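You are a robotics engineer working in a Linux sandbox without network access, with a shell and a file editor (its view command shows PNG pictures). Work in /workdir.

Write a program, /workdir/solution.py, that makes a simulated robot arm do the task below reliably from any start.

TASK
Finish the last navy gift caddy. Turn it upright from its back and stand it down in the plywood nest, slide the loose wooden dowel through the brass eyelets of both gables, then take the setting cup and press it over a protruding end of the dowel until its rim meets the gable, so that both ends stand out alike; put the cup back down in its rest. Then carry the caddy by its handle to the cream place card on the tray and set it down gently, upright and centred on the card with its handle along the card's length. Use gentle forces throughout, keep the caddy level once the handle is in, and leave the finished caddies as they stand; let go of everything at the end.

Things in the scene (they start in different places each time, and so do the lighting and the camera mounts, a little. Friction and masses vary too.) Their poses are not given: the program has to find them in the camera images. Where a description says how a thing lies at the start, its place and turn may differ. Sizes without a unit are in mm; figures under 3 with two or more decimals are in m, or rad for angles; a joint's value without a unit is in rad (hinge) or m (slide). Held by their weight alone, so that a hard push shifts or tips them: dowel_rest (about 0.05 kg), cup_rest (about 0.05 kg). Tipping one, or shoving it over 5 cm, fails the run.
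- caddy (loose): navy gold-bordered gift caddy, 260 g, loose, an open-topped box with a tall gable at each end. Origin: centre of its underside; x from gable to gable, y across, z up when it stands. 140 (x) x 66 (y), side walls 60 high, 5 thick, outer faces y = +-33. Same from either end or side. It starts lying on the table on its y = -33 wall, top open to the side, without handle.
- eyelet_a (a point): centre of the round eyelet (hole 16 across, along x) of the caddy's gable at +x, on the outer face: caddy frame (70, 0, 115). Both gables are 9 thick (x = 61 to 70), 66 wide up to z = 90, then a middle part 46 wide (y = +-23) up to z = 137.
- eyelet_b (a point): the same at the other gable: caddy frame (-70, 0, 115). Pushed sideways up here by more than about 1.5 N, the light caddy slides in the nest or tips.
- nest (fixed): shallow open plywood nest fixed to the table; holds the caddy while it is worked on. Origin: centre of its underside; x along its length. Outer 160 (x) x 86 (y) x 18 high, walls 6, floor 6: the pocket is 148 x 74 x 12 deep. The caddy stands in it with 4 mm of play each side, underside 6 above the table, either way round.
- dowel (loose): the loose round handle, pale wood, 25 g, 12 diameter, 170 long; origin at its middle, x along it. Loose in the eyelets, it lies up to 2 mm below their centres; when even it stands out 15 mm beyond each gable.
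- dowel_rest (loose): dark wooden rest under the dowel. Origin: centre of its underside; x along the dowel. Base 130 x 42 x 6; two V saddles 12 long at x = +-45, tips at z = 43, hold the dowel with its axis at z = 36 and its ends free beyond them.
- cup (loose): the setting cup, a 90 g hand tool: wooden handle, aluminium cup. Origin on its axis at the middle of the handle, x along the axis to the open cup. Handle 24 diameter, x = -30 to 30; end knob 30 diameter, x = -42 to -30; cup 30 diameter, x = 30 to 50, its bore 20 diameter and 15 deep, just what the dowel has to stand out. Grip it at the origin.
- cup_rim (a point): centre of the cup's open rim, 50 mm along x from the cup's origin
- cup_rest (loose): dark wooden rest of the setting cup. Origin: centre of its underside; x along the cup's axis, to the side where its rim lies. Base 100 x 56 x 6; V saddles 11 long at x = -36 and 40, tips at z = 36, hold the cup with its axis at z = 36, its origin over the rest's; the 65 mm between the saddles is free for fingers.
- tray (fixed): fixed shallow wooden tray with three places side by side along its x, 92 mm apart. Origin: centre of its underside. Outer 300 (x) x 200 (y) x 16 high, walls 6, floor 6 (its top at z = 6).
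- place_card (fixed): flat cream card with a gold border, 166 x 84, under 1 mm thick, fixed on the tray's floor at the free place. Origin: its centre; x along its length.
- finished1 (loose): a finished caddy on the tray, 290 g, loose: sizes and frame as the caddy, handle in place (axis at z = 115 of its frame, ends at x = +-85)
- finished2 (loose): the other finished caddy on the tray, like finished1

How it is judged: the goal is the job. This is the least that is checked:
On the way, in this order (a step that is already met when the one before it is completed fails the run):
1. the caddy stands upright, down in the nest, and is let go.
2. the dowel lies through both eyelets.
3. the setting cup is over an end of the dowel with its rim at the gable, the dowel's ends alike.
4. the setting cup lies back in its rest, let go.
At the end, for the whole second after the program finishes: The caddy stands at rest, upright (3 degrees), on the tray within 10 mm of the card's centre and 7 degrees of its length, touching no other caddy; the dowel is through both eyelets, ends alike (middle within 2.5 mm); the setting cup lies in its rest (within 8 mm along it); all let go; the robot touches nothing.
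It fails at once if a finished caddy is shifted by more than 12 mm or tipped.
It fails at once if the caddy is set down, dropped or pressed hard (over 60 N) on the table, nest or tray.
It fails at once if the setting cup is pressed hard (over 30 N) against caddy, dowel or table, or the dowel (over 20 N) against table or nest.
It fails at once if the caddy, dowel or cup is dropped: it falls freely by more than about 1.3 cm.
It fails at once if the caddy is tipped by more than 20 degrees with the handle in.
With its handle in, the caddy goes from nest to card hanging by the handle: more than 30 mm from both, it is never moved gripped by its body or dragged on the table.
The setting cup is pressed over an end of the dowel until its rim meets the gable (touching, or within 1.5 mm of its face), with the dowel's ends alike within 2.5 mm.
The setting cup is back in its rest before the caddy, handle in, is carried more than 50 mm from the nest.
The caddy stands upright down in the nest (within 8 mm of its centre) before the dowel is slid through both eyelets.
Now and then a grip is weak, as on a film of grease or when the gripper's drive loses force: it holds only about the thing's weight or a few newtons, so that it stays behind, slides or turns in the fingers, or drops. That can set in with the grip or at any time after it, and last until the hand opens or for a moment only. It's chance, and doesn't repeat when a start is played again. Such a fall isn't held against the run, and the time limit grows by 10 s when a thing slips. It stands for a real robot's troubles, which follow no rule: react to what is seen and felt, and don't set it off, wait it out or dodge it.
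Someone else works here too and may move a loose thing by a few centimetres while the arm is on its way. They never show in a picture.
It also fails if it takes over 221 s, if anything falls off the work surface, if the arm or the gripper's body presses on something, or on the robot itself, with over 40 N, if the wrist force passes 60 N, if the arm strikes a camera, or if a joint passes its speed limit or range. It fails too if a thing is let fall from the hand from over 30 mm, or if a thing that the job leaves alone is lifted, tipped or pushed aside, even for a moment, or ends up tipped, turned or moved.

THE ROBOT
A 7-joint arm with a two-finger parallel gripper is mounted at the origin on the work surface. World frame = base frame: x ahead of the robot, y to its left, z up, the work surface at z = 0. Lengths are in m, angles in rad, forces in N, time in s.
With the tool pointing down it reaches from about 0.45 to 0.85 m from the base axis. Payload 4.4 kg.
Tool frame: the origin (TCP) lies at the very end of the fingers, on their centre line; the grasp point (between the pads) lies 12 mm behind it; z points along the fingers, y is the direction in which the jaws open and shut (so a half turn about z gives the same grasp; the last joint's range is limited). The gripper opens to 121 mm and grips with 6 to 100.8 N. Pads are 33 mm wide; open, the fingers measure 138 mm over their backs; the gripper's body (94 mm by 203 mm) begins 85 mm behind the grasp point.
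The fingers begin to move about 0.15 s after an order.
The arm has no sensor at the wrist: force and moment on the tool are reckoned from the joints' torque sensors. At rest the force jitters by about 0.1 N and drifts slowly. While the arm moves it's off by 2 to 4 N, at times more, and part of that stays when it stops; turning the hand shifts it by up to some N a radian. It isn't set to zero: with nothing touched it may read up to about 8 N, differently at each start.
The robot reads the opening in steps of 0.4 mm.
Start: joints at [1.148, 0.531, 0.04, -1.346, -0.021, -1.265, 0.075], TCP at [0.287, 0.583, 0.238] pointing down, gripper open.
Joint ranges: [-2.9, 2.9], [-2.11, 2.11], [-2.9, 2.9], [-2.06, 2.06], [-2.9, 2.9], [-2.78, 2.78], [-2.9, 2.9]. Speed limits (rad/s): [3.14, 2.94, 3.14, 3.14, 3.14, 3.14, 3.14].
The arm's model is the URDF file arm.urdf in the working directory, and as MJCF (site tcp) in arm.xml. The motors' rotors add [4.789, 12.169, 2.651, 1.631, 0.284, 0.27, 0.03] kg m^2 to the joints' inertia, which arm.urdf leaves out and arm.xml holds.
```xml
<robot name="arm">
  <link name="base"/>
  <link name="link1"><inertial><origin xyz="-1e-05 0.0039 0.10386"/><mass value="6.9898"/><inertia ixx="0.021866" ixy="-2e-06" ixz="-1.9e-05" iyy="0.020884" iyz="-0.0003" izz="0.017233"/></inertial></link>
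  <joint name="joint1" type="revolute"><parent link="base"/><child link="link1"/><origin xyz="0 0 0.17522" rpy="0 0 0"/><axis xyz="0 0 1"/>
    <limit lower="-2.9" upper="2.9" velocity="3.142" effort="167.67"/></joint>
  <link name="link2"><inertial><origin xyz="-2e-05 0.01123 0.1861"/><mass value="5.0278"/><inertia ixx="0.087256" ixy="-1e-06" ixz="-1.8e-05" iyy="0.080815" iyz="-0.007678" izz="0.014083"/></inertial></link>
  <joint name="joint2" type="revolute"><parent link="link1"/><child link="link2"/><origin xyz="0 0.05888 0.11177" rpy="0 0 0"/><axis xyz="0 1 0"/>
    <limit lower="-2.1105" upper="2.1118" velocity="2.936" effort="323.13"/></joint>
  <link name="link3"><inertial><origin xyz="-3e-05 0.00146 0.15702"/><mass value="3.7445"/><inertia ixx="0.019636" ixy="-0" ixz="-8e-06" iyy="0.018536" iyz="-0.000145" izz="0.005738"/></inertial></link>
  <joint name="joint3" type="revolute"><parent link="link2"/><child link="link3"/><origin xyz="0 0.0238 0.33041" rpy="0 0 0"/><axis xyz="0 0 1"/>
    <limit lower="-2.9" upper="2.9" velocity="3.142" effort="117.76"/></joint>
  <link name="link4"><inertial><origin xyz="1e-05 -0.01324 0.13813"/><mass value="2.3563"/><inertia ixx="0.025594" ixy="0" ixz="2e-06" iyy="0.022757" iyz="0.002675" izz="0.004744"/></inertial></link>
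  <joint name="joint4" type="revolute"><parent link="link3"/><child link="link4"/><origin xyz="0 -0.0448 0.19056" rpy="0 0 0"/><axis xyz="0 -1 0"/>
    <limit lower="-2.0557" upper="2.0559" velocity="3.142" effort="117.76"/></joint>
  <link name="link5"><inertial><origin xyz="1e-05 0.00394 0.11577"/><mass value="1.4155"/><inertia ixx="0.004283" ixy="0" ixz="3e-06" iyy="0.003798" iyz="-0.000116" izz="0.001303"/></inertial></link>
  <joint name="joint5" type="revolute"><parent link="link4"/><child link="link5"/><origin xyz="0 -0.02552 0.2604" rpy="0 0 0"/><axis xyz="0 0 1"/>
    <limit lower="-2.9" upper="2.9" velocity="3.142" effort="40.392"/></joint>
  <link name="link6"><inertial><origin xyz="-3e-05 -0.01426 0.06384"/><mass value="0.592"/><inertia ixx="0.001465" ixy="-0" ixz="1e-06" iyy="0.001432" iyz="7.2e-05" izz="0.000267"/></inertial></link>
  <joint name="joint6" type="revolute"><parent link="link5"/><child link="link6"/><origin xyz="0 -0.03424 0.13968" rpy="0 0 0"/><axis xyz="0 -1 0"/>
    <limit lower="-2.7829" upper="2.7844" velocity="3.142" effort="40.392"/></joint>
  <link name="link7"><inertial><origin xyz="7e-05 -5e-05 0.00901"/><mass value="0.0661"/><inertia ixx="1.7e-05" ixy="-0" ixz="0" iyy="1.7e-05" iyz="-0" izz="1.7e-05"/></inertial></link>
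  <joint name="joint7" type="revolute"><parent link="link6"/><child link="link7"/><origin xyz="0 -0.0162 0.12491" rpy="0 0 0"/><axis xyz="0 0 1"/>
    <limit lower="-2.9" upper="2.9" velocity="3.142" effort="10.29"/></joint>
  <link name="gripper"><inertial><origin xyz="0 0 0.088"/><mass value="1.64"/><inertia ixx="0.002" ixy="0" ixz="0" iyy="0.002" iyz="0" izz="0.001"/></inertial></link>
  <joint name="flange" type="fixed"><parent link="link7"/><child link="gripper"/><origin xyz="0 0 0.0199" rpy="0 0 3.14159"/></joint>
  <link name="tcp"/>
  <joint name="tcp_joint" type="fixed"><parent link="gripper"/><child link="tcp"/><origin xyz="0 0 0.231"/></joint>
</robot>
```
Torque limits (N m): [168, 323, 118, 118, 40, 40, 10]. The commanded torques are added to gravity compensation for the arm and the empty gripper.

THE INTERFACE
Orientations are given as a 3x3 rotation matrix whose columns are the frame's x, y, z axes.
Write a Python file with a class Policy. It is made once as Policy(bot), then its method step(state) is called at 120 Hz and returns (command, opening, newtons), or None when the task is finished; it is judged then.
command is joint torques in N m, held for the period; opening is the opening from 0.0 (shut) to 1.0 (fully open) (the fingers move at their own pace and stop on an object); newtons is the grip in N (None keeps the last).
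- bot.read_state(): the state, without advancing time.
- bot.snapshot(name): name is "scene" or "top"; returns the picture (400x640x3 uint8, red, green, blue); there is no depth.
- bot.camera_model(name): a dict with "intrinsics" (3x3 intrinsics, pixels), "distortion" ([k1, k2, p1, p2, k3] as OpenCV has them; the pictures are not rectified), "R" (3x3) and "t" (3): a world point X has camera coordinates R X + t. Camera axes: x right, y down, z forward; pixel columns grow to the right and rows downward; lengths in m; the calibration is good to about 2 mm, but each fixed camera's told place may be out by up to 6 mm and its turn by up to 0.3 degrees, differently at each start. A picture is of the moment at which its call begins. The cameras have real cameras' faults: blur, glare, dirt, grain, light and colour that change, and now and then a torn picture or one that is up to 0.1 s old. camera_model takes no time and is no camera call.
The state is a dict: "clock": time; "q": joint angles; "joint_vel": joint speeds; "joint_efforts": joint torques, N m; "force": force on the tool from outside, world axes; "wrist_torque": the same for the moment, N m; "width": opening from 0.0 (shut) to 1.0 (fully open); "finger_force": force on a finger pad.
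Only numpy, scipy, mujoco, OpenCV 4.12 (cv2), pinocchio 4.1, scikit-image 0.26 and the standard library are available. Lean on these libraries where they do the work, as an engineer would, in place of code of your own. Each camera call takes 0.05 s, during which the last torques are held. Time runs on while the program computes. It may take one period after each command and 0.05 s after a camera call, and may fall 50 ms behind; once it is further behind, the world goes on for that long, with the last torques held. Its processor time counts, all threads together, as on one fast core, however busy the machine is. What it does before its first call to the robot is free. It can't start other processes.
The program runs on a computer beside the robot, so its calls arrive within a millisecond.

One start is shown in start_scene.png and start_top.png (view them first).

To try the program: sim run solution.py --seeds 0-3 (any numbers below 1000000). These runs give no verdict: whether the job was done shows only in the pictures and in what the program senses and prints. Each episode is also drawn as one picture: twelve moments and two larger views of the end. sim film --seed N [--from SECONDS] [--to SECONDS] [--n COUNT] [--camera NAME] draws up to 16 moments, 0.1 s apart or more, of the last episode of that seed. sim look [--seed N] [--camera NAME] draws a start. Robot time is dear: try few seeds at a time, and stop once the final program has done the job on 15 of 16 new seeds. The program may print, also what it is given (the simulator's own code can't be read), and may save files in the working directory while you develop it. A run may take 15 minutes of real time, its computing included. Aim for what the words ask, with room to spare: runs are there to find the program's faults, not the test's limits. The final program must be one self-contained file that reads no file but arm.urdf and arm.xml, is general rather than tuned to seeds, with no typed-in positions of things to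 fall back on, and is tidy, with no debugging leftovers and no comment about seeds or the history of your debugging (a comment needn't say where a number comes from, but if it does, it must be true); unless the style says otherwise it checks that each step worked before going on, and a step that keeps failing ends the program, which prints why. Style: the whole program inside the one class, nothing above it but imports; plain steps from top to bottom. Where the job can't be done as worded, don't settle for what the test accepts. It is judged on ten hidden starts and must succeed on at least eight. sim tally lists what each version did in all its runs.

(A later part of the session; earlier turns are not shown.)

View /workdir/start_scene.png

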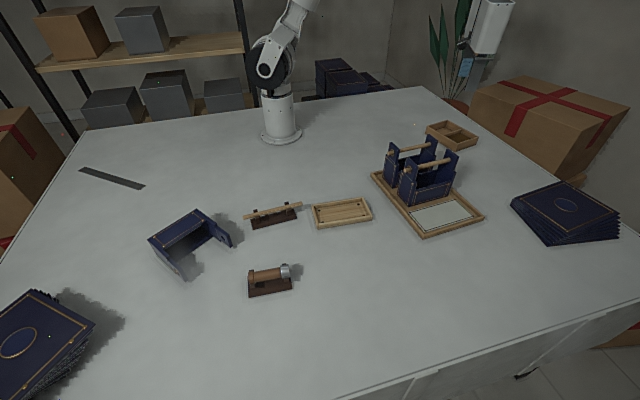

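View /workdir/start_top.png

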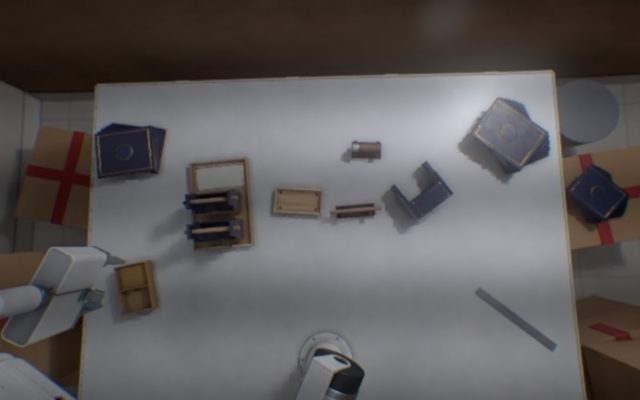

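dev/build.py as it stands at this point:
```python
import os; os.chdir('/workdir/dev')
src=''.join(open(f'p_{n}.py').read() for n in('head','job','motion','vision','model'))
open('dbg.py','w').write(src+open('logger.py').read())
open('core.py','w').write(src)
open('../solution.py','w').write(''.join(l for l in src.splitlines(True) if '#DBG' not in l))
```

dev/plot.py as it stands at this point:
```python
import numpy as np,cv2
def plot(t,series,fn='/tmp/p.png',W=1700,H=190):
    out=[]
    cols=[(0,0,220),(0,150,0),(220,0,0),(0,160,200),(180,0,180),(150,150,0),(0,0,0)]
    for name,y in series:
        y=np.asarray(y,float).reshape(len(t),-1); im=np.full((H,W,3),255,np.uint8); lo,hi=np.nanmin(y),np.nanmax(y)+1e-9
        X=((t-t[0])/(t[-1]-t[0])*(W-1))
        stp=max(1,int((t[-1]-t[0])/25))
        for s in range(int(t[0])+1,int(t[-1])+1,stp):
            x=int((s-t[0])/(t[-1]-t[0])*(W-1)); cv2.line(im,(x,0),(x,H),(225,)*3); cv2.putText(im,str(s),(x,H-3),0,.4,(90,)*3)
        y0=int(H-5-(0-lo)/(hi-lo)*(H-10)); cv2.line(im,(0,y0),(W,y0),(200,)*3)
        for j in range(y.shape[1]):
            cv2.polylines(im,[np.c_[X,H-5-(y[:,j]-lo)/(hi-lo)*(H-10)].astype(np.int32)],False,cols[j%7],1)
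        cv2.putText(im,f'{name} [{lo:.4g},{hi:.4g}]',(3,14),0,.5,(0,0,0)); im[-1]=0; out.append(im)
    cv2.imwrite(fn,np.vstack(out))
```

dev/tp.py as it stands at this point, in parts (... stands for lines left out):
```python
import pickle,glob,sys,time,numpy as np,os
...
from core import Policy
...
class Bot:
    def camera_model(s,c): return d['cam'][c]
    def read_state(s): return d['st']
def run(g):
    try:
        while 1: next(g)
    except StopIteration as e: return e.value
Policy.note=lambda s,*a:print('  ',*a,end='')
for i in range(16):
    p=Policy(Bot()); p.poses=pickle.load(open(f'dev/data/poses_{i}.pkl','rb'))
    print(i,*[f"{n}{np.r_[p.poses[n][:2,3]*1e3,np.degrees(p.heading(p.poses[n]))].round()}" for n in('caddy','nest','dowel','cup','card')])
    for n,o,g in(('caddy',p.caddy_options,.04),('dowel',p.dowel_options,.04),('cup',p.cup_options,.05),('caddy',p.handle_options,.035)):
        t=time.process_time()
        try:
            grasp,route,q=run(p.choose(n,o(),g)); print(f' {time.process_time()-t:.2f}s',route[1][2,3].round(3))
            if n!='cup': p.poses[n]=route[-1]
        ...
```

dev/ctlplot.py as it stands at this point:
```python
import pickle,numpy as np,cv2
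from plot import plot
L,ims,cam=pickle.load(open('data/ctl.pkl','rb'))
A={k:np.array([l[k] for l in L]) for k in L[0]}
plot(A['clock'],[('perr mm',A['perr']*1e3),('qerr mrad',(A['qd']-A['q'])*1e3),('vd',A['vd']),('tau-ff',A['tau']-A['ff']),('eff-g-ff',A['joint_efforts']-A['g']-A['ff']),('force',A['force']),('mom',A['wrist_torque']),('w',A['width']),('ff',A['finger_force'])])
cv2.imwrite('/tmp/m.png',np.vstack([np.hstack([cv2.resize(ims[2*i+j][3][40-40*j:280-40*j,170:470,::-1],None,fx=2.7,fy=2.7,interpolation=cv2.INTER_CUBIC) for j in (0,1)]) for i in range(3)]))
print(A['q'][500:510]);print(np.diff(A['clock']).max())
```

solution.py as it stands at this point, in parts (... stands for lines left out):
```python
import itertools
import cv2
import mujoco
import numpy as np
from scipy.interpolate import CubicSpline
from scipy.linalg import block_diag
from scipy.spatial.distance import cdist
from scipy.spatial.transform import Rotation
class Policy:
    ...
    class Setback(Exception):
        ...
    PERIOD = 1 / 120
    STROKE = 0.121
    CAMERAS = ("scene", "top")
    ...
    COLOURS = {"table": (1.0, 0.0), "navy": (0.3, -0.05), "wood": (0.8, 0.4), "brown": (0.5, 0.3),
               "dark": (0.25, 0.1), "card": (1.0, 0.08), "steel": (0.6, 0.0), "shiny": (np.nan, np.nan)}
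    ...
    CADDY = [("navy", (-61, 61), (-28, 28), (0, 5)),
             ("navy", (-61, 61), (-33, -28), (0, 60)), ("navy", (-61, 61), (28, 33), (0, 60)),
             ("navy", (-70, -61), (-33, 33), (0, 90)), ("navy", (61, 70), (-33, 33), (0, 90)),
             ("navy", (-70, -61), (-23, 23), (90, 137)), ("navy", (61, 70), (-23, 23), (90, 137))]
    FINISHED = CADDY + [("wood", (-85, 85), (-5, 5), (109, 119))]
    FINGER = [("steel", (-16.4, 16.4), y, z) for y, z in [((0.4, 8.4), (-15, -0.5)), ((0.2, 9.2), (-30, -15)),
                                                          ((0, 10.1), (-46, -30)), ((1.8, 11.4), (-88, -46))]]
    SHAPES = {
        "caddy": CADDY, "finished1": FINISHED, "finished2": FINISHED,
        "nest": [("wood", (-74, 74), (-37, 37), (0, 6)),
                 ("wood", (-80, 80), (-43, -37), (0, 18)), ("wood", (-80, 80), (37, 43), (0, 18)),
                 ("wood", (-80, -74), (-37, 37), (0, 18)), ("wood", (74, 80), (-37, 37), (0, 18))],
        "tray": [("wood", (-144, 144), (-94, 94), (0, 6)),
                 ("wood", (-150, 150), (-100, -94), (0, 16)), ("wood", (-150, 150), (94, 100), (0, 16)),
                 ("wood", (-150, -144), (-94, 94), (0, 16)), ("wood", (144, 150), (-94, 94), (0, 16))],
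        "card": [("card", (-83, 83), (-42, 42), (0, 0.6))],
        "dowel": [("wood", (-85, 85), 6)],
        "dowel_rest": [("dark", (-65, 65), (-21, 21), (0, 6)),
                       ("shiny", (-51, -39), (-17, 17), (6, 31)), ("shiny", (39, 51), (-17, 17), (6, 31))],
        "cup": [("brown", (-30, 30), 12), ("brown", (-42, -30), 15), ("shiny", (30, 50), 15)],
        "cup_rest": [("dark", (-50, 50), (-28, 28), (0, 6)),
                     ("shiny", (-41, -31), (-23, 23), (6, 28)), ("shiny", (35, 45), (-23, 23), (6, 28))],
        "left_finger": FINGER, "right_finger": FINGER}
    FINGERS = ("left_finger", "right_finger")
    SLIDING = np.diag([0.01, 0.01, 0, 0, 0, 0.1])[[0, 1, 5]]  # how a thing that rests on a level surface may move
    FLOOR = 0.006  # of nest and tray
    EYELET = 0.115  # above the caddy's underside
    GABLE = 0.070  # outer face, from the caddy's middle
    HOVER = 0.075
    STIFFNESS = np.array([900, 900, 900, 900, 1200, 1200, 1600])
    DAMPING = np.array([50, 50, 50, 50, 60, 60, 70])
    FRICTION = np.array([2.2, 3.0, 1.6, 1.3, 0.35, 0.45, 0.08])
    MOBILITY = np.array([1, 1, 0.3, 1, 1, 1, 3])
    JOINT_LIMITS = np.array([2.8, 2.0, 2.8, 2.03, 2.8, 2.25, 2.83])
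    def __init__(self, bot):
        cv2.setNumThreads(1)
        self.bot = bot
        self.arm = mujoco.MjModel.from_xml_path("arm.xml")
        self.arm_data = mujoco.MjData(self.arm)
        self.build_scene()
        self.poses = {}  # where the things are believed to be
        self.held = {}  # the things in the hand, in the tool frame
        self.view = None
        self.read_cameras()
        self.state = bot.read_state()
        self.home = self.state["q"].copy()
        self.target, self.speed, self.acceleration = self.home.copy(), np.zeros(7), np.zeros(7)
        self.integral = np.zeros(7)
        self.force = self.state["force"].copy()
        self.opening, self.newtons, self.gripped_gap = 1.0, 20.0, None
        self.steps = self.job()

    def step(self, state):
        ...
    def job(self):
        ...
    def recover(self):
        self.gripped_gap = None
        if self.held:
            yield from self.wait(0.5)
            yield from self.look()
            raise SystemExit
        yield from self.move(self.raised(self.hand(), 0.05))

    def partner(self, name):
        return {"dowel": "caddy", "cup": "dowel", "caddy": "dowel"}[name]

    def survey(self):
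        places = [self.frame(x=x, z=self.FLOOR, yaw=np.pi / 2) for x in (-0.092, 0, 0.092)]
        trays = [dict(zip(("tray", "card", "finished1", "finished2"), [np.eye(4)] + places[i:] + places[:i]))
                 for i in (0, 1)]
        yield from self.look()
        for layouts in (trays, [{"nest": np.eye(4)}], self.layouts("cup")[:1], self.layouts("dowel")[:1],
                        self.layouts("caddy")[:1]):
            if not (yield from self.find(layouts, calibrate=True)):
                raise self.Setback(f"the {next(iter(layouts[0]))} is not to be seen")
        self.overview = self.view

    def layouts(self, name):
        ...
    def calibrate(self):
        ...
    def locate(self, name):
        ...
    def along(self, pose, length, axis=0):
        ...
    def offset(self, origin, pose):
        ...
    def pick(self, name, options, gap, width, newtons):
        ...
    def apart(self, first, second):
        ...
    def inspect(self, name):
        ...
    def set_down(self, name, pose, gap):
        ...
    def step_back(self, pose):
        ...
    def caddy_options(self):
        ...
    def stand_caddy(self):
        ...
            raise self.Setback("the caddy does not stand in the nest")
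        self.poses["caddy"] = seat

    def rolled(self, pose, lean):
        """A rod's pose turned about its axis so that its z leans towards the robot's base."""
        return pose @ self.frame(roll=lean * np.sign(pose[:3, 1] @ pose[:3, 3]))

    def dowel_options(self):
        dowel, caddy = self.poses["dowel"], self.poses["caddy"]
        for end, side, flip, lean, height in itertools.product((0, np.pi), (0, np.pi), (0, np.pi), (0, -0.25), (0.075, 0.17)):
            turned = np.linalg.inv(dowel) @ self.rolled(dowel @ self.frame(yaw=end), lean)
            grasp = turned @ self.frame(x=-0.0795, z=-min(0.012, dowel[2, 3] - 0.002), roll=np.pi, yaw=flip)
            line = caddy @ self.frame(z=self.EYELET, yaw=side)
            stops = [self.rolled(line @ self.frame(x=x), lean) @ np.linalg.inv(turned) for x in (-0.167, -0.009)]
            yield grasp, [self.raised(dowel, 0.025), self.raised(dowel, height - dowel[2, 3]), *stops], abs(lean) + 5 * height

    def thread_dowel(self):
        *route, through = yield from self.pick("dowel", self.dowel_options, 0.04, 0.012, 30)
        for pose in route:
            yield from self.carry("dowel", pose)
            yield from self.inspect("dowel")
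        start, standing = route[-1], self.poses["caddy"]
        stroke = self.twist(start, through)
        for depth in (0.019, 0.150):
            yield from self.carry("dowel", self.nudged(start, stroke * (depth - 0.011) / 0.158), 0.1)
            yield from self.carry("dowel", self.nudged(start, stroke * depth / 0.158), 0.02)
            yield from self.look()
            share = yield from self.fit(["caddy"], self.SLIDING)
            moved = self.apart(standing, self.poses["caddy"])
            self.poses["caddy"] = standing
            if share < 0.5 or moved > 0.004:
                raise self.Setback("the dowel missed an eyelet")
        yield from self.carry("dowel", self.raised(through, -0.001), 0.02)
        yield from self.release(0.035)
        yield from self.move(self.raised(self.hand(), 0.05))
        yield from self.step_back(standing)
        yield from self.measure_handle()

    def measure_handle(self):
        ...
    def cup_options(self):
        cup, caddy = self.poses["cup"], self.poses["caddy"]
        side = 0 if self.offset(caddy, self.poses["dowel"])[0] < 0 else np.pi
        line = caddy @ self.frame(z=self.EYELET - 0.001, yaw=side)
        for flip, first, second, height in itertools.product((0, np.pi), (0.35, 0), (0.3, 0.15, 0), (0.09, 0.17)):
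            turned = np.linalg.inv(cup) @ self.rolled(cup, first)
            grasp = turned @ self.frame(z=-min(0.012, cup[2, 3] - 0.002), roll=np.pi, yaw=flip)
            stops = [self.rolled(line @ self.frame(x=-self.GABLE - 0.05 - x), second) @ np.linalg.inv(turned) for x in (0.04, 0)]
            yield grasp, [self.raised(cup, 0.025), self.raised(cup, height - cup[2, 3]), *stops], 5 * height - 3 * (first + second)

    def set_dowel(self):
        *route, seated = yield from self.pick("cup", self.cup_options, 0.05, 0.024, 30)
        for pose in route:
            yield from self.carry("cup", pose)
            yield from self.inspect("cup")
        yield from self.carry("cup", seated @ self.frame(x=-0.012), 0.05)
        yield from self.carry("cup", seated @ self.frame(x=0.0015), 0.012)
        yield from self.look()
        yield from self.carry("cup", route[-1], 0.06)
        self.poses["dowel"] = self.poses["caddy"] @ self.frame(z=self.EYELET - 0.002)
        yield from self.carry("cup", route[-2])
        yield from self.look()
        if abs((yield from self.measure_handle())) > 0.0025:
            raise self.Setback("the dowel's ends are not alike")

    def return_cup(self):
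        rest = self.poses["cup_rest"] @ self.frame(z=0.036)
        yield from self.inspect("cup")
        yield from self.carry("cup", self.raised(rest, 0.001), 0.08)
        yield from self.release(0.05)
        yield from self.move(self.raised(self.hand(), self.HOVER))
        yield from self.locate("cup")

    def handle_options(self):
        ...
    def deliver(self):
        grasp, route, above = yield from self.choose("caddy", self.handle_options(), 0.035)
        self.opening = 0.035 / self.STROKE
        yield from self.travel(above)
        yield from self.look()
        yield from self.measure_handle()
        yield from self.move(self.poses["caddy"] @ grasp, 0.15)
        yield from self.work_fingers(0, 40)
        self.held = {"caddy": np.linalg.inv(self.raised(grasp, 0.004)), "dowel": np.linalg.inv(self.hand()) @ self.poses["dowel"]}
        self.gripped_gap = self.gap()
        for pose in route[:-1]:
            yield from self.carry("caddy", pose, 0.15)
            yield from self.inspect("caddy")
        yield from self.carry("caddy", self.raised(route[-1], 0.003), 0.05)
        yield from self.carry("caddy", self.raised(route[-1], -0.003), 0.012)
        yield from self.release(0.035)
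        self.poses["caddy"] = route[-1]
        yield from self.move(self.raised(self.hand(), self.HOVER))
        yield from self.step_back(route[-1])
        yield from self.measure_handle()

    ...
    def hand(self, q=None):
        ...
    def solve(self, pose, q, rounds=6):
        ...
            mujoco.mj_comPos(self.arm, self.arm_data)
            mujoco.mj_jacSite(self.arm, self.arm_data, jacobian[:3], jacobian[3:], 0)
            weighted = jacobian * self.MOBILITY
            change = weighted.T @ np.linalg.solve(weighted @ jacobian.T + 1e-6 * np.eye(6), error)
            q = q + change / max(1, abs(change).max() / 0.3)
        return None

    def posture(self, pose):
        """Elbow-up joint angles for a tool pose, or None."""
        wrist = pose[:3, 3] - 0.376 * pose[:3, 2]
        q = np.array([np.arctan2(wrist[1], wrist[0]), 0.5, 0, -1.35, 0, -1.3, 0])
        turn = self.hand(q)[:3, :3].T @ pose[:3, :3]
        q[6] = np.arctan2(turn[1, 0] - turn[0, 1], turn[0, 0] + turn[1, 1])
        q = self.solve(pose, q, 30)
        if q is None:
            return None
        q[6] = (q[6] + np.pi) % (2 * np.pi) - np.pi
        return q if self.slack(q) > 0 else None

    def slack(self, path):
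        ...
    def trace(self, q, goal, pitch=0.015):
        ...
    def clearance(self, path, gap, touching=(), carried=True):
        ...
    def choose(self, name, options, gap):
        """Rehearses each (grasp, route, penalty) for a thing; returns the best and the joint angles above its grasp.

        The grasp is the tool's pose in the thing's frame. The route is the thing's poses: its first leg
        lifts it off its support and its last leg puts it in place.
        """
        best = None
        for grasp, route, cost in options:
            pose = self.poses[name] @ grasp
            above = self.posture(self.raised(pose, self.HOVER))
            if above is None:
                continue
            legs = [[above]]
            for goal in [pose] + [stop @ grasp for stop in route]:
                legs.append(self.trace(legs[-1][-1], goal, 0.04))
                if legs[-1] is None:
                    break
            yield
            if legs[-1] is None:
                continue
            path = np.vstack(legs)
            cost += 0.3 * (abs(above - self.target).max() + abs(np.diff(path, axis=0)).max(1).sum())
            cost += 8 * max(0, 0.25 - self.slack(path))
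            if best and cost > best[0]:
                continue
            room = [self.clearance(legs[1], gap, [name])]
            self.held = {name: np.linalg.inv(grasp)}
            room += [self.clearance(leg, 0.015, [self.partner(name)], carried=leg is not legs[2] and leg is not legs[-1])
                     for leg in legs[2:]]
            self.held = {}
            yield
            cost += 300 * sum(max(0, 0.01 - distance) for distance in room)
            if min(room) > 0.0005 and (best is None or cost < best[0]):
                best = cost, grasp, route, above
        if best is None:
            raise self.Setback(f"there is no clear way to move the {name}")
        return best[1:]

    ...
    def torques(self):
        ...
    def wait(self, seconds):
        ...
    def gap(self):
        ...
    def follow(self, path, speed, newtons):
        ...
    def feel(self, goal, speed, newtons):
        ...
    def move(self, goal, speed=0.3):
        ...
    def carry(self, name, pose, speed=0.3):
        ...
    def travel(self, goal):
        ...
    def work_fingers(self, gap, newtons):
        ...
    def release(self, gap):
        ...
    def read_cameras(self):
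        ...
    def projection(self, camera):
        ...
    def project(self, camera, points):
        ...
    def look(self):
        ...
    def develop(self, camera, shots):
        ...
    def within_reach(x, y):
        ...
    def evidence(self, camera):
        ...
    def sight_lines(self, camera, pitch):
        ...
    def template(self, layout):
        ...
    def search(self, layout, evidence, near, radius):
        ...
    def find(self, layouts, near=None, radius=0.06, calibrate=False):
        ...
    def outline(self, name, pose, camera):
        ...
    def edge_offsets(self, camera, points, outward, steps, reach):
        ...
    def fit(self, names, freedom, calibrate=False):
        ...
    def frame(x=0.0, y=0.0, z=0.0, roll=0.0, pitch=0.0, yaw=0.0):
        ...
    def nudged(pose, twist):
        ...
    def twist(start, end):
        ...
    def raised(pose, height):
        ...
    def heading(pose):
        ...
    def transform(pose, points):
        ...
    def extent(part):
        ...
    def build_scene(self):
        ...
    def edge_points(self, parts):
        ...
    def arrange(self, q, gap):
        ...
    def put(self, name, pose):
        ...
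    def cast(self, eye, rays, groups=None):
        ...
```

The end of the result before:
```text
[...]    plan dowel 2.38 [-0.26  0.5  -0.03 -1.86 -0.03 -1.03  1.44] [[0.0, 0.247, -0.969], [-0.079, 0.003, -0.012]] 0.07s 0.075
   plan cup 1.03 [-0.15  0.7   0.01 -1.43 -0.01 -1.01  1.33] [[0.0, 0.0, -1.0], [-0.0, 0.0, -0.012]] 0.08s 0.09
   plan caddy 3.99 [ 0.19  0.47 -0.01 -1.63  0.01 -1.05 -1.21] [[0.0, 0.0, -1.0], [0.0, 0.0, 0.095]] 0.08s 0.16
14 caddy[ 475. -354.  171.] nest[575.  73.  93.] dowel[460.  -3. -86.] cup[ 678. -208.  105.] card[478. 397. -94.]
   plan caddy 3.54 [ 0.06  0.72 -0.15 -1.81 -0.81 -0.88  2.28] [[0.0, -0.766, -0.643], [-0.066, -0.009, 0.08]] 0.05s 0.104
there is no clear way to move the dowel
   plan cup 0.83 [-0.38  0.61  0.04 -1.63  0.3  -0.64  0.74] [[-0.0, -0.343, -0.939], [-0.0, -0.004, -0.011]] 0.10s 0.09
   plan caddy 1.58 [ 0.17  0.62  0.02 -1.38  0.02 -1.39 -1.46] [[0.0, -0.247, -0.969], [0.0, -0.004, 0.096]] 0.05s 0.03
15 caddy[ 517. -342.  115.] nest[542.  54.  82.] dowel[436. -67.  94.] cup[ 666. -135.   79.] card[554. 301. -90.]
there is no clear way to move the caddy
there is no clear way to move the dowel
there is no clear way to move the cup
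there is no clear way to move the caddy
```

```bash
cd /workdir/dev; cat > tp2.py <<'E'
exec(open('/workdir/dev/tp.py').read().split('for i in range(16)')[0])
import mujoco
def why(p,n,opts,gap):
    for k,(grasp,route,cost) in enumerate(opts):
        pose=p.poses[n]@grasp; a=p.posture(p.raised(pose,p.HOVER))
        h=f'{k} at{pose[:3,3]*1e3} to{(route[-1]@grasp)[:3,3]*1e3}'
        if a is None: print(h,'no posture'); continue
        legs=[[a]]
        for g in [pose]+[s@grasp for s in route]:
            legs.append(p.trace(legs[-1][-1],g,.04))
            if legs[-1] is None: break
        if legs[-1] is None: print(h,'leg',len(legs)-1,legs[-2][-1]); continue
        room=[p.clearance(legs[1],gap,[n])]; p.held={n:np.linalg.inv(grasp)}
        room+=[p.clearance(l,.015,[p.partner(n)],carried=l is not legs[2] and l is not legs[-1]) for l in legs[2:]]; p.held={}
        print(h,np.array(room)*1e3,round(p.slack(np.vstack(legs)),2))
for i in (11,4):
    p=Policy(Bot()); p.poses=pickle.load(open(f'dev/data/poses_{i}.pkl','rb')); p.poses['caddy']=p.raised(p.poses['nest'],.006)
    why(p,'dowel',p.dowel_options(),.04)
E
python tp2.py
```

```text
0 at[ 445.53 -105.96   24.  ] to[561.62 -60.66 109.  ] no posture
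1 at[ 445.53 -105.96   24.  ] to[561.62 -60.66 109.  ] no posture
2 at[ 442.57 -105.97   24.37] to[558.67 -61.04 109.37] [12.1  12.1  15.   -6.33 15.  ] 0.16
3 at[ 442.57 -105.97   24.37] to[558.67 -61.04 109.37] [12.1  12.1  15.   -6.33 15.  ] 0.16
4 at[ 445.53 -105.96   24.  ] to[561.62 -60.66 109.  ] no posture
5 at[ 445.53 -105.96   24.  ] to[561.62 -60.66 109.  ] no posture
6 at[ 442.57 -105.97   24.37] to[558.67 -61.04 109.37] [12.1  12.1  15.   -6.33 15.  ] 0.16
7 at[ 442.57 -105.97   24.37] to[558.67 -61.04 109.37] [12.1  12.1  15.   -6.33 15.  ] 0.16
8 at[ 445.53 -105.96   24.  ] to[539.19 114.91 109.  ] no posture
9 at[ 445.53 -105.96   24.  ] to[539.19 114.91 109.  ] no posture
10 at[ 442.57 -105.97   24.37] to[536.25 114.54 109.37] [ 12.1   12.1   15.   -21.1  -10.83] 0.16
11 at[ 442.57 -105.97   24.37] to[536.25 114.54 109.37] [ 12.1   12.1   15.   -12.8  -10.83] 0.16
12 at[ 445.53 -105.96   24.  ] to[539.19 114.91 109.  ] no posture
13 at[ 445.53 -105.96   24.  ] to[539.19 114.91 109.  ] no posture
14 at[ 442.57 -105.97   24.37] to[536.25 114.54 109.37] leg 4 [-0.11  0.57 -0.02 -1.85 -0.03 -0.97  1.46]
15 at[ 442.57 -105.97   24.37] to[536.25 114.54 109.37] leg 4 [-0.11  0.44 -0.02 -1.76 -0.03 -1.18  1.45]
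16 at[445.26  53.04  24.  ] to[561.62 -60.66 109.  ] no posture
17 at[445.26  53.04  24.  ] to[561.62 -60.66 109.  ] no posture
18 at[442.29  53.03  24.37] to[558.67 -61.04 109.37] leg 4 [ 0.18  0.56 -0.01 -1.86  0.06 -0.97  1.7 ]
19 at[442.29  53.03  24.37] to[558.67 -61.04 109.37] leg 4 [ 0.18  0.43 -0.01 -1.78  0.05 -1.18  1.71]
20 at[445.26  53.04  24.  ] to[561.62 -60.66 109.  ] no posture
21 at[445.26  53.04  24.  ] to[561.62 -60.66 109.  ] no posture
22 at[442.29  53.03  24.37] to[558.67 -61.04 109.37] [ -62.65 -106.54   -1.45   -2.82   15.  ] 0.14
23 at[442.29  53.03  24.37] to[558.67 -61.04 109.37] [ -62.65 -106.54   -1.45    2.89   15.  ] 0.14
24 at[445.26  53.04  24.  ] to[539.19 114.91 109.  ] no posture
25 at[445.26  53.04  24.  ] to[539.19 114.91 109.  ] no posture
26 at[442.29  53.03  24.37] to[536.25 114.54 109.37] [ -62.65 -106.54   -1.45  -14.01  -10.83] 0.14
27 at[442.29  53.03  24.37] to[536.25 114.54 109.37] [ -62.65 -106.54   -1.45  -14.01  -10.83] 0.14
28 at[445.26  53.04  24.  ] to[539.19 114.91 109.  ] no posture
29 at[445.26  53.04  24.  ] to[539.19 114.91 109.  ] no posture
30 at[442.29  53.03  24.37] to[536.25 114.54 109.37] [ -62.65 -106.54   -1.45  -14.01  -10.83] 0.14
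31 at[442.29  53.03  24.37] to[536.25 114.54 109.37] [ -62.65 -106.54   -1.45  -14.01  -10.83] 0.14
0 at[420.23 -10.79  24.  ] to[636.95 -76.78 109.  ] no posture
1 at[420.23 -10.79  24.  ] to[636.95 -76.78 109.  ] no posture
2 at[417.32 -11.33  24.37] to[633.98 -76.59 109.37] [12.1  12.1  14.92 -2.95 15.  ] 0.06
3 at[417.32 -11.33  24.37] to[633.98 -76.59 109.37] [12.1  12.1  14.92 -2.95 15.  ] 0.06
4 at[420.23 -10.79  24.  ] to[636.95 -76.78 109.  ] no posture
5 at[420.23 -10.79  24.  ] to[636.95 -76.78 109.  ] no posture
6 at[417.32 -11.33  24.37] to[633.98 -76.59 109.37] leg 4 [ 0.11  0.52 -0.03 -1.95 -0.02 -0.92 -1.66]
7 at[417.32 -11.33  24.37] to[633.98 -76.59 109.37] leg 4 [ 0.11  0.39 -0.03 -1.86 -0.02 -1.15 -1.67]
8 at[420.23 -10.79  24.  ] to[648.34  99.85 109.  ] no posture
9 at[420.23 -10.79  24.  ] to[648.34  99.85 109.  ] no posture
10 at[417.32 -11.33  24.37] to[645.38 100.05 109.37] [ 12.1   12.1   14.92 -11.68  15.  ] 0.06
11 at[417.32 -11.33  24.37] to[645.38 100.05 109.37] [ 12.1   12.1   14.92 -11.68  15.  ] 0.06
12 at[420.23 -10.79  24.  ] to[648.34  99.85 109.  ] no posture
13 at[420.23 -10.79  24.  ] to[648.34  99.85 109.  ] no posture
14 at[417.32 -11.33  24.37] to[645.38 100.05 109.37] [ 12.1   12.1   14.92 -11.68  15.  ] 0.06
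15 at[417.32 -11.33  24.37] to[645.38 100.05 109.37] [ 12.1   12.1   14.92 -11.68  15.  ] 0.06
16 at[ 449.55 -167.06   24.  ] to[636.95 -76.78 109.  ] leg 1 [-0.25  0.41 -0.03 -1.98  0.02 -0.76 -2.05]
17 at[ 449.55 -167.06   24.  ] to[636.95 -76.78 109.  ] leg 1 [-0.25  0.41 -0.03 -1.98  0.02 -0.76 -2.05]
18 at[ 446.63 -167.61   24.37] to[633.98 -76.59 109.37] [12.1  12.1  14.92  4.78 15.  ] 0.18
19 at[ 446.63 -167.61   24.37] to[633.98 -76.59 109.37] [12.1  12.1  14.92  4.78 15.  ] 0.18
20 at[ 449.55 -167.06   24.  ] to[636.95 -76.78 109.  ] leg 1 [-0.25  0.41 -0.03 -1.98  0.02 -0.76  1.09]
21 at[ 449.55 -167.06   24.  ] to[636.95 -76.78 109.  ] leg 1 [-0.25  0.41 -0.03 -1.98  0.02 -0.76  1.09]
22 at[ 446.63 -167.61   24.37] to[633.98 -76.59 109.37] [12.1  12.1  14.92  4.78 15.  ] 0.18
23 at[ 446.63 -167.61   24.37] to[633.98 -76.59 109.37] [12.1  12.1  14.92  4.78 15.  ] 0.18
24 at[ 449.55 -167.06   24.  ] to[648.34  99.85 109.  ] leg 1 [-0.25  0.41 -0.03 -1.98  0.02 -0.76 -2.05]
25 at[ 449.55 -167.06   24.  ] to[648.34  99.85 109.  ] leg 1 [-0.25  0.41 -0.03 -1.98  0.02 -0.76 -2.05]
26 at[ 446.63 -167.61   24.37] to[645.38 100.05 109.37] leg 4 [-0.18  0.59 -0.03 -1.82 -0.1  -0.96 -1.9 ]
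27 at[ 446.63 -167.61   24.37] to[645.38 100.05 109.37] leg 4 [-0.18  0.47 -0.03 -1.73 -0.09 -1.17 -1.92]
28 at[ 449.55 -167.06   24.  ] to[648.34  99.85 109.  ] leg 1 [-0.25  0.41 -0.03 -1.98  0.02 -0.76  1.09]
29 at[ 449.55 -167.06   24.  ] to[648.34  99.85 109.  ] leg 1 [-0.25  0.41 -0.03 -1.98  0.02 -0.76  1.09]
30 at[ 446.63 -167.61   24.37] to[645.38 100.05 109.37] [12.1  12.1  14.92  6.7  15.  ] 0.18
31 at[ 446.63 -167.61   24.37] to[645.38 100.05 109.37] [12.1  12.1  14.92  6.7  15.  ] 0.18
```

```bash
cd /workdir/dev; cat > ed.py <<'E'
class F:
    def __init__(s,n): s.fn=f'/workdir/dev/p_{n}.py'; s.t=open(s.fn).read()
    def rep(s,a,b):
        assert s.t.count(a)==1,(s.t.count(a),a)
        s.t=s.t.replace(a,b); s.save()
    def between(s,a,b,new):
        i=s.t.index(a); j=s.t.index(b,i) if b else len(s.t); s.t=s.t[:i]+new+s.t[j:]; s.save()
    def save(s): open(s.fn,'w').write(s.t)
E
python - <<'E'
from ed import F
m=F('motion')
m.rep('''    def posture(self, pose):
        """Elbow-up joint angles for a tool pose, or None."""''','''    def posture(self, pose, swivel=0.0):
        """Joint angles for a tool pose with the elbow up and swivelled to a side, or None."""''')
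m.rep("np.arctan2(wrist[1], wrist[0]), 0.5, 0, -1.35","np.arctan2(wrist[1], wrist[0]) - 0.7 * swivel, 0.5, swivel, -1.35")
m.rep('''        for grasp, route, cost in options:
            pose = self.poses[name] @ grasp
            above = self.posture(self.raised(pose, self.HOVER))
''','''        load = [name, "dowel"] if name == "caddy" and self.threaded else [name]
        for swivel, (grasp, route, cost) in itertools.product((0, -0.7, 0.7), options):
            cost += abs(swivel)
            if best and cost + 0.3 > best[0]:
                continue
            pose = self.poses[name] @ grasp
            above = self.posture(self.raised(pose, self.HOVER), swivel)
''')
m.rep('''[self.clearance(legs[1], gap, [name])]
            self.held = {name: np.linalg.inv(grasp)}
''','''[self.clearance(legs[1], gap, load)]
            self.held = {part: np.linalg.inv(pose) @ self.poses[part] for part in load}
''')
m.rep("[self.partner(name)], carried","[], carried")
h=F('head'); h.rep("        self.view = None\n","        self.threaded = False\n        self.view = None\n")
j=F('job')
j.between("    def partner","    def survey","")
j.between("    def dowel_options","    def thread_dowel",'''    def approach(self, rod, start, height):
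        """Lifts a rod off its support and takes it beside a start pose, from where it moves in sideways."""
        beside = start @ self.frame()
        across = np.cross([0, 0, 1], start[:3, 0])
        beside[:3, 3] += across * (across @ (rod[:3, 3] - start[:3, 3]))
        beside[2, 3] = height
        return [self.raised(rod, max(0.025, height - 0.01 - rod[2, 3])), beside, start]

    def dowel_options(self):
        dowel, caddy = self.poses["dowel"], self.poses["caddy"]
        for first, second, height, end, side, flip in itertools.product(
                (0, -0.25, -0.45), (0, -0.2), (0.075, 0.17), (0, np.pi), (0, np.pi), (0, np.pi)):
            line = caddy @ self.frame(z=self.EYELET, yaw=side)
            turned = np.linalg.inv(dowel) @ self.rolled(dowel @ self.frame(yaw=end), first)
            grasp = turned @ self.frame(x=-0.0795, z=-min(0.012, dowel[2, 3] - 0.002), roll=np.pi, yaw=flip)
            start, through = (self.rolled(line @ self.frame(x=x), second) @ np.linalg.inv(turned) for x in (-0.167, -0.009))
            tray_side = self.offset(line, self.poses["tray"])[0] < 0
            yield grasp, self.approach(dowel, start, height) + [through], -first - second + 10 * height + 3 * tray_side

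''')
j.between("        for flip, first, second, height in itertools.product((0, np.pi), (0.35","    def set_dowel",'''        for first, second, height, flip in itertools.product((0.3, 0, -0.25), (0.3, 0.15, 0, -0.2), (0.08, 0.17), (0, np.pi)):
            turned = np.linalg.inv(cup) @ self.rolled(cup, first)
            grasp = turned @ self.frame(z=-min(0.012, cup[2, 3] - 0.002), roll=np.pi, yaw=flip)
            start, seated = (self.rolled(line @ self.frame(x=-self.GABLE - 0.05 - x), second) @ np.linalg.inv(turned)
                             for x in (0.04, 0))
            yield grasp, self.approach(cup, start, height) + [seated], 10 * height + 3 * (0.6 - first - second)

''')
j.rep('''        yield from self.release(0.035)
        yield from self.move(self.raised(self.hand(), 0.05))''','''        yield from self.release(0.035)
        self.threaded = True
        yield from self.move(self.raised(self.hand(), 0.05))''')
j.rep('''        yield from self.inspect("cup")
        yield from self.carry("cup", self.raised(rest, 0.001), 0.08)''','''        rest = self.cup_home
        yield from self.carry("cup", self.raised(rest, 0.03))
        yield from self.inspect("cup")
        yield from self.carry("cup", self.raised(rest, 0.001), 0.08)''')
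j.rep('''0.05, 0.024, 30)
''','''0.05, 0.024, 30)
        self.cup_home = self.poses["cup"]
''')
E
python build.py; sed -i "s/if n!='cup': p.poses\[n\]=route\[-1\]/if n!='cup': p.poses[n]=route[-1]\n            p.threaded|=n=='dowel'/" tp.py; OMP_NUM_THREADS=1 python tp.py
```

```text
0 caddy[ 451. -399.  122.] nest[496. 117.  82.] dowel[468. -84.  83.] cup[ 668. -184.  100.] card[471. 416. -89.]
   plan caddy 2.7 [-0.17  0.86 -0.05 -1.42 -0.43 -1.42  2.56] [[0.0, -0.766, -0.643], [0.066, -0.009, 0.08]] 0.23s 0.104
   plan dowel 4.6 [-0.23  0.56 -0.02 -1.74 -0.02 -1.09  1.47] [[0.0, 0.247, -0.969], [-0.079, 0.003, -0.012]] 0.65s 0.075
   plan cup 3.75 [-0.3   0.59  0.02 -1.66  0.2  -0.63  0.96] [[-0.0, -0.296, -0.955], [-0.0, -0.004, -0.011]] 0.27s 0.08
   plan caddy 1.46 [ 0.24  0.49  0.01 -1.6   0.09 -1.28 -1.22] [[0.0, -0.247, -0.969], [-0.0, -0.004, 0.096]] 0.03s 0.03
1 caddy[ 495. -385.  159.] nest[546.  86.  82.] dowel[ 452. -105.  -90.] cup[ 673. -110.   97.] card[461. 394. -89.]
   plan caddy 2.97 [ 0.06  0.99 -0.14 -1.5  -0.9  -1.28  2.46] [[0.0, -0.5, -0.866], [-0.066, -0.006, 0.078]] 0.25s 0.081
   plan dowel 4.82 [ 0.11  0.75 -0.61 -1.62  0.34 -1.13  0.97] [[-0.0, -0.247, -0.969], [0.079, -0.003, -0.012]] 0.90s 0.075
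   plan cup 3.39 [ 0.16  0.72 -0.52 -1.58  0.67 -0.72  0.78] [[-0.0, -0.296, -0.955], [-0.0, -0.004, -0.011]] 0.29s 0.08
   plan caddy 1.49 [ 0.17  0.57  0.01 -1.47  0.07 -1.34 -1.28] [[-0.0, -0.247, -0.969], [-0.0, -0.004, 0.096]] 0.03s 0.03
2 caddy[ 488. -310.  108.] nest[525.  38.  87.] dowel[424. -92. -89.] cup[ 678. -106.   91.] card[417. 334.  93.]
   plan caddy 3.12 [ 0.06  1.28 -0.59 -0.84  0.06 -1.85  2.46] [[0.0, -0.643, -0.766], [0.066, -0.008, 0.079]] 0.34s 0.091
   plan dowel 4.81 [ 0.15  0.71 -0.62 -1.71  0.33 -1.09  0.96] [[-0.0, -0.247, -0.969], [0.079, -0.003, -0.012]] 0.66s 0.075
   plan cup 3.35 [ 0.19  0.72 -0.52 -1.58  0.64 -0.7   0.93] [[0.0, -0.296, -0.955], [-0.0, -0.004, -0.011]] 0.19s 0.08
   plan caddy 1.91 [ 0.11  0.53  0.   -1.55  0.04 -1.31 -1.42] [[-0.0, -0.247, -0.969], [-0.0, -0.004, 0.096]] 0.05s 0.03
3 caddy[ 509. -384.  178.] nest[607. 103.  88.] dowel[ 475. -132.  -89.] cup[ 644. -121.   80.] card[606. 382. -88.]
   plan caddy 3.59 [ 0.12  0.79 -0.2  -1.85 -1.06 -0.87  2.45] [[0.0, -0.643, -0.766], [-0.066, -0.008, 0.079]] 0.13s 0.091
   plan dowel 4.43 [-0.28  0.6  -0.02 -1.67 -0.07 -1.11  1.3 ] [[-0.0, -0.247, -0.969], [0.08, -0.003, -0.012]] 0.65s 0.075
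   plan cup 2.53 [ 0.22  0.68 -0.54 -1.68  0.59 -0.62  1.13] [[0.0, -0.296, -0.955], [-0.0, -0.004, -0.011]] 0.10s 0.08
   plan caddy 1.21 [ 0.23  0.52 -0.   -1.53  0.   -1.09 -1.31] [[0.0, 0.0, -1.0], [0.0, 0.0, 0.095]] 0.02s 0.03
4 caddy[ 450. -359.  144.] nest[643.  12.  86.] dowel[435. -89. -79.] cup[ 655. -197.  101.] card[364. 329.  91.]
   plan caddy 4.26 [ 0.41  1.04 -0.69 -1.63 -0.18 -1.08  2.19] [[0.0, -0.643, -0.766], [0.066, -0.008, 0.079]] 0.24s 0.091
   plan dowel 4.87 [-0.18  0.54 -0.03 -1.79 -0.09 -1.04  1.23] [[-0.0, -0.247, -0.969], [0.079, -0.003, -0.012]] 0.59s 0.075
   plan cup 2.19 [-0.33  0.58  0.03 -1.68  0.22 -0.63  0.9 ] [[0.0, -0.296, -0.955], [0.0, -0.004, -0.011]] 0.06s 0.08
   plan caddy 2.88 [ 0.29  0.9  -0.57 -1.04  0.41 -1.56  1.44] [[-0.0, -0.247, -0.969], [0.0, -0.004, 0.096]] 0.09s 0.03
5 caddy[ 444. -332.  133.] nest[621.  45.  81.] dowel[479.   7. -88.] cup[ 691. -135.   83.] card[597. 344. -86.]
   plan caddy 2.93 [-0.1   1.01 -0.06 -1.24 -0.6  -1.53  2.47] [[0.0, -0.643, -0.766], [-0.066, -0.008, 0.079]] 0.28s 0.091
   plan dowel 5.1 [-0.04  0.56 -0.01 -1.74 -0.02 -1.09  1.48] [[-0.0, -0.247, -0.969], [0.08, -0.003, -0.012]] 0.86s 0.075
   plan cup 2.42 [ 0.17  0.75 -0.53 -1.54  0.6  -0.7   1.08] [[0.0, -0.296, -0.955], [0.0, -0.004, -0.011]] 0.12s 0.08
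   plan caddy 1.47 [ 0.08  0.69  0.03 -1.24  0.04 -1.45 -1.32] [[0.0, -0.247, -0.969], [0.0, -0.004, 0.096]] 0.03s 0.03
6 caddy[ 505. -298.  159.] nest[540.  79.  87.] dowel[428. -71.  86.] cup[ 671. -169.   93.] card[398. 403.  87.]
   plan caddy 3.42 [ 0.54  0.91 -0.7  -1.76 -0.15 -0.87  2.03] [[0.0, -0.766, -0.643], [0.066, -0.009, 0.08]] 0.24s 0.104
   plan dowel 4.8 [ 0.17  0.7  -0.62 -1.72  0.35 -1.1   1.06] [[-0.0, 0.247, -0.969], [-0.079, 0.003, -0.012]] 0.65s 0.075
   plan cup 3.25 [-0.24  0.58  0.01 -1.69  0.14 -0.59  1.17] [[-0.0, -0.296, -0.955], [-0.0, -0.004, -0.011]] 0.16s 0.08
   plan caddy 2.23 [ 0.17  0.56  0.01 -1.49  0.05 -1.34 -1.35] [[-0.0, -0.247, -0.969], [-0.0, -0.004, 0.096]] 0.06s 0.03
7 caddy[ 507. -335.  130.] nest[584.  86.  78.] dowel[504. -93.  95.] cup[ 640. -127.  100.] card[411. 358.  95.]
   plan caddy 2.96 [-0.11  1.27 -0.04 -0.77 -0.69 -1.87  2.38] [[0.0, -0.5, -0.866], [-0.066, -0.006, 0.078]] 0.23s 0.081
   plan dowel 4.22 [-0.2   0.63 -0.01 -1.61 -0.07 -1.14  1.31] [[0.0, 0.247, -0.969], [-0.079, 0.003, -0.012]] 0.70s 0.075
   plan cup 2.97 [ 0.12  0.68 -0.52 -1.65  0.71 -0.71  0.64] [[-0.0, -0.296, -0.955], [-0.0, -0.004, -0.011]] 0.16s 0.08
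   plan caddy 1.73 [ 0.14  0.63  0.03 -1.36  0.08 -1.39 -1.22] [[-0.0, -0.247, -0.969], [-0.0, -0.004, 0.096]] 0.04s 0.03
8 caddy[ 476. -383.  109.] nest[582. 111.  95.] dowel[457. -93.  79.] cup[668. -77.  84.] card[376. 355.  89.]
   plan caddy 3.18 [-0.02  1.28 -0.6  -0.83  0.02 -1.8   2.38] [[0.0, -0.643, -0.766], [0.066, -0.008, 0.079]] 0.24s 0.091
   plan dowel 4.78 [-0.26  0.54 -0.02 -1.78 -0.01 -1.07  1.49] [[-0.0, 0.247, -0.969], [-0.079, 0.003, -0.012]] 0.65s 0.075
   plan cup 2.74 [ 0.28  0.71 -0.54 -1.63  0.58 -0.64  1.16] [[-0.0, -0.296, -0.955], [-0.0, -0.004, -0.011]] 0.16s 0.08
   plan caddy 2.55 [ 0.51  0.82 -0.58 -1.21  0.4  -1.48  1.42] [[0.0, -0.247, -0.969], [-0.0, -0.004, 0.096]] 0.08s 0.03
9 caddy[ 512. -407.  122.] nest[565.  85.  97.] dowel[477.   2. -84.] cup[ 692. -187.   79.] card[414. 407.  88.]
   plan caddy 2.62 [-0.15  1.07 -0.03 -1.08 -0.51 -1.7   2.54] [[0.0, -0.643, -0.766], [0.066, -0.008, 0.079]] 0.21s 0.091
   plan dowel 4.31 [-0.04  0.56 -0.02 -1.74 -0.03 -1.09  1.43] [[-0.0, -0.247, -0.969], [0.079, -0.003, -0.012]] 0.68s 0.075
   plan cup 2.79 [ 0.09  0.77 -0.53 -1.5   0.6  -0.71  1.1 ] [[0.0, -0.296, -0.955], [0.0, -0.004, -0.011]] 0.16s 0.08
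   plan caddy 2.35 [ 0.2   0.61  0.01 -1.41  0.01 -1.37  1.64] [[-0.0, -0.247, -0.969], [0.0, -0.004, 0.096]] 0.10s 0.065
10 caddy[ 492. -358.  121.] nest[593.  24.  80.] dowel[462. -64. -92.] cup[ 659. -162.   87.] card[401. 323.  94.]
   plan caddy 3.07 [-0.2   1.36 -0.02 -0.56 -0.69 -2.01  2.36] [[0.0, -0.5, -0.866], [-0.066, -0.006, 0.078]] 0.24s 0.081
   plan dowel 4.65 [-0.18  0.55 -0.02 -1.76 -0.04 -1.08  1.42] [[-0.0, -0.247, -0.969], [0.08, -0.003, -0.012]] 0.58s 0.075
   plan cup 2.85 [ 0.1   0.71 -0.52 -1.6   0.65 -0.69  0.9 ] [[-0.0, -0.296, -0.955], [-0.0, -0.004, -0.011]] 0.14s 0.08
   plan caddy 2.45 [ 0.06  0.64  0.02 -1.34  0.05 -1.4  -1.33] [[0.0, -0.247, -0.969], [0.0, -0.004, 0.096]] 0.07s 0.03
11 caddy[ 502. -325.  133.] nest[550.  27.  97.] dowel[445. -26.  90.] cup[ 665. -157.   94.] card[638. 297. -90.]
   plan caddy 2.69 [-0.01  0.84 -0.05 -1.46 -0.45 -1.38  2.56] [[0.0, -0.766, -0.643], [0.066, -0.009, 0.08]] 0.23s 0.104
   plan dowel 4.74 [ 0.26  0.71 -0.62 -1.69  0.36 -1.11  1.09] [[-0.0, 0.247, -0.969], [-0.079, 0.003, -0.012]] 0.68s 0.075
   plan cup 2.8 [ 0.08  0.72 -0.52 -1.57  0.68 -0.73  0.75] [[-0.0, -0.296, -0.955], [-0.0, -0.004, -0.011]] 0.12s 0.08
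   plan caddy 1.39 [ 0.13  0.42 -0.02 -1.71  0.01 -1.01  1.55] [[-0.0, -0.0, -1.0], [0.0, 0.0, 0.095]] 0.01s 0.03
12 caddy[ 520. -383.  157.] nest[619.  84.  99.] dowel[ 469. -105.   82.] cup[ 657. -118.   84.] card[573. 322. -86.]
   plan caddy 2.98 [ 0.04  1.04 -0.12 -1.37 -0.87 -1.35  2.41] [[0.0, -0.5, -0.866], [-0.066, -0.006, 0.078]] 0.24s 0.081
   plan dowel 4.36 [-0.27  0.57 -0.02 -1.73 -0.03 -1.09  1.45] [[-0.0, 0.247, -0.969], [-0.079, 0.003, -0.012]] 0.68s 0.075
   plan cup 2.32 [ 0.2   0.7  -0.53 -1.64  0.61 -0.65  1.06] [[0.0, -0.296, -0.955], [0.0, -0.004, -0.011]] 0.12s 0.08
   plan caddy 1.28 [ 0.2   0.54 -0.   -1.51  0.   -1.1   1.6 ] [[-0.0, -0.0, -1.0], [0.0, 0.0, 0.095]] 0.01s 0.03
13 caddy[ 458. -323.  128.] nest[577.  68.  80.] dowel[421. -91.  82.] cup[ 663. -132.   96.] card[626. 348. -87.]
   plan caddy 2.85 [-0.03  0.81 -0.05 -1.53 -0.42 -1.37  2.61] [[0.0, -0.766, -0.643], [0.066, -0.009, 0.08]] 0.24s 0.104
   plan dowel 5.1 [ 0.12  0.7  -0.62 -1.73  0.35 -1.09  1.07] [[0.0, 0.247, -0.969], [-0.079, 0.003, -0.012]] 0.64s 0.075
   plan cup 2.93 [ 0.12  0.71 -0.52 -1.6   0.68 -0.72  0.75] [[0.0, -0.296, -0.955], [-0.0, -0.004, -0.011]] 0.16s 0.08
   plan caddy 1.48 [ 0.12  0.62  0.02 -1.38  0.07 -1.38 -1.27] [[0.0, -0.247, -0.969], [0.0, -0.004, 0.096]] 0.04s 0.03
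14 caddy[ 475. -354.  171.] nest[575.  73.  93.] dowel[460.  -3. -86.] cup[ 678. -208.  105.] card[478. 397. -94.]
   plan caddy 3.04 [ 0.48  1.06 -0.75 -1.7  -0.34 -0.72  2.  ] [[0.0, -0.643, -0.766], [-0.066, -0.008, 0.079]] 0.15s 0.091
   plan dowel 4.7 [-0.05  0.54 -0.02 -1.78 -0.03 -1.07  1.44] [[-0.0, -0.247, -0.969], [0.079, -0.003, -0.012]] 0.70s 0.075
   plan cup 2.81 [-0.35  0.62  0.03 -1.59  0.23 -0.69  0.81] [[-0.0, -0.296, -0.955], [-0.0, -0.004, -0.011]] 0.15s 0.08
   plan caddy 1.58 [ 0.17  0.62  0.02 -1.38  0.02 -1.39 -1.46] [[0.0, -0.247, -0.969], [0.0, -0.004, 0.096]] 0.03s 0.03
15 caddy[ 517. -342.  115.] nest[542.  54.  82.] dowel[436. -67.  94.] cup[ 666. -135.   79.] card[554. 301. -90.]
there is no clear way to move the caddy
there is no clear way to move the dowel
there is no clear way to move the cup
there is no clear way to move the caddy
```

```bash
cd /workdir/dev; cat > rl.py <<'E'
import pickle,sys,numpy as np,cv2,os
sys.path.insert(0,'/workdir/dev'); os.chdir('/workdir')
from core import Policy
from plot import plot
np.set_printoptions(precision=2,suppress=True,linewidth=200)
def load(key):
    f=open(f'/workdir/dev/data/run_{key}.pkl','rb'); D={'log':[],'view':[],'note':[],'told':[]}
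    try:
        while 1: k,v=pickle.load(f); D[k].append(v)
    except Exception: pass
    D['log']=np.vstack(D['log']); return D
def run(g):
    try:
        while 1: next(g)
    except StopIteration as e: return e.value
class Bot:
    def __init__(s,D): s.D=D
    def camera_model(s,c): return s.D['told'][0][c]
    def read_state(s): return dict(q=s.D['log'][0,1:8],force=np.zeros(3),clock=0.)
Policy.note=lambda s,*a:print('  ',*a)
def at(D,t,p=None):
    p=p or Policy(Bot(D)); v=min(D['view'],key=lambda v:abs(v['t']-t))
    p.poses=dict(v['poses']); p.held=dict(v['held']); p.camera_poses=dict(v['cams']); p.view={'q':v['q'],'gap':v['gap']}; p.target=v['q']; p.t=v['t']
    for c in p.CAMERAS: p.view[c]=p.develop(c,v['im'][c])
    p.raw=v['im']; return p
def tile(p,name,c,size=450,span=.3,dots=True):
    poses=p.arrange(p.view['q'],p.view['gap']); ctr=p.transform(poses[name],[[0,0,.06*(name=='caddy')]])
    u=p.project(c,ctr)[0]; S=np.linalg.norm(ctr-p.camera_poses[c][:3,3])*size/span/p.intrinsics[c][0,0]
    im=cv2.remap(np.median(p.raw[c],0).astype(np.uint8),*p.rectifiers[c],cv2.INTER_CUBIC)[...,::-1]; im=np.clip(im*(170/np.percentile(im[150:300,200:450],70)),0,255).astype(np.uint8)
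    A=np.array([[S,0,size/2-S*u[0]],[0,S,size/2-S*u[1]]]); o=cv2.warpAffine(im,A,(size,size),flags=cv2.INTER_CUBIC)
    for n in ('caddy','dowel','cup') if dots else ():
        if n not in poses: continue
        P,ow,st=p.outline(n,poses[n],c)
        if len(P):
            off=p.edge_offsets(c,P,ow,st,1.2)[0]
            for X,e in zip(p.project(c,P),off): cv2.circle(o,tuple(np.rint(A@np.r_[X,1]).astype(int)),1,(0,255,0) if abs(e)<1 else (0,0,255),-1)
    cv2.putText(o,f'{p.t:.1f} {name}',(3,15),0,.55,(0,255,255),2); return o
def sheet(tiles,n=4,fn='/tmp/m.png'):
    tiles=tiles+[0*tiles[0]]*(-len(tiles)%n); cv2.imwrite(fn,np.vstack([np.hstack(tiles[i:i+n]) for i in range(0,len(tiles),n)]))
def curves(D,t0=0,t1=999):
    L=D['log']; L=L[(L[:,0]>t0)&(L[:,0]<t1)]; p=Policy(Bot(D)); H=np.array([p.hand(q)[:3,3] for q in L[:,1:8]]); T=np.array([p.hand(q)[:3,3] for q in L[:,8:15]])
    plot(L[:,0],[('pos',H),('perr',(T-H)*1e3),('qerr',(L[:,8:15]-L[:,1:8])*1e3),('force',L[:,15:18]),('mom',L[:,18:21]),('gap',np.minimum(L[:,21]*121,50)),('ff',L[:,22])])
if __name__=='__main__':
    D=load(sys.argv[1]); a=sys.argv[2:]
    if not a: print(*D['note'],sep='\n'); curves(D)
    elif a[0]=='c': curves(D,float(a[1]),float(a[2]))
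    else:
        t0,t1=float(a[1]),float(a[2]); p=None; T=[]
        for v in D['view']:
            if t0<=v['t']<=t1:
                p=at(D,v['t'],p); n=a[0] if a[0]!='-' else next(iter(p.held),'caddy')
                T+=[tile(p,n,c,span=float(a[3]) if len(a)>3 else .3) for c in p.CAMERAS]
        sheet(T)
E
cd ..; time sim run dev/dbg.py --seeds 0; python dev/rl.py 524385
```

```text
seed 0: ran (26.96 s, 0.05 s of it while the program computed)
  peaks (forces smoothed over 0.04 s; joint_speed as a share of its limit): {'wrist_N': 5.18, 'joint_speed': 0.64}
  printed:
    KEY 524385
    4.9 DONE find the things
    11.1 DONE calibrate the cameras
    24.7 s: trying to stand the caddy in the nest: the caddy has moved in the fingers
seed 0 drawn, picture: /workdir/pics/film_20_0.png
1 run
2.2 find ['tray', 'card', 'finished1', 'finished2'] [((0.83), 0.33), ((0.71), 0.29), ((0.35), 0.28), ((0.48), 0.26), ((0.24), 0.22), ((0.23), 0.2)]
2.9 find ['nest'] [((0.72), 0.62), ((0.54), 0.53), ((0.72), 0.5)]
3.6 find ['cup_rest', 'cup'] [((0.92), 0.75), ((0.72), 0.71), ((0.69), 0.64)]
4.3 find ['dowel_rest', 'dowel'] [((0.77), 0.76), ((0.62), 0.68), ((0.54), 0.62)]
4.9 find ['caddy'] [((0.88), 0.78)]
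4.9 DONE find the things
7.2 fingers 0.917
8.6 fingers 0.884
10.7 fingers 0.772
11.1 DONE calibrate the cameras
11.6 plan caddy 3.850 [-0.02  1.28 -0.6  -0.85  0.02 -1.79  2.38] [[0.0, -0.643, -0.766], [0.066, -0.008, 0.079]]
17.8 find ['caddy'] [((0.72), 0.46), ((0.59), 0.42), ((0.64), 0.38)]
17.8 apart 0.000
19.3 gap 8.892 44.986
20.2 inspect caddy 0.870 [-0.   -0.48 -0.95 25.88 -0.    0.  ]
22.9 inspect caddy 0.959 [-0.   -0.25  1.76  0.99 -0.   -0.  ]
24.7 inspect caddy 0.913 [-0.    2.23  2.64 51.97 -0.    0.  ]

real	0m51.961s
user	0m0.036s
sys	0m0.008s
```

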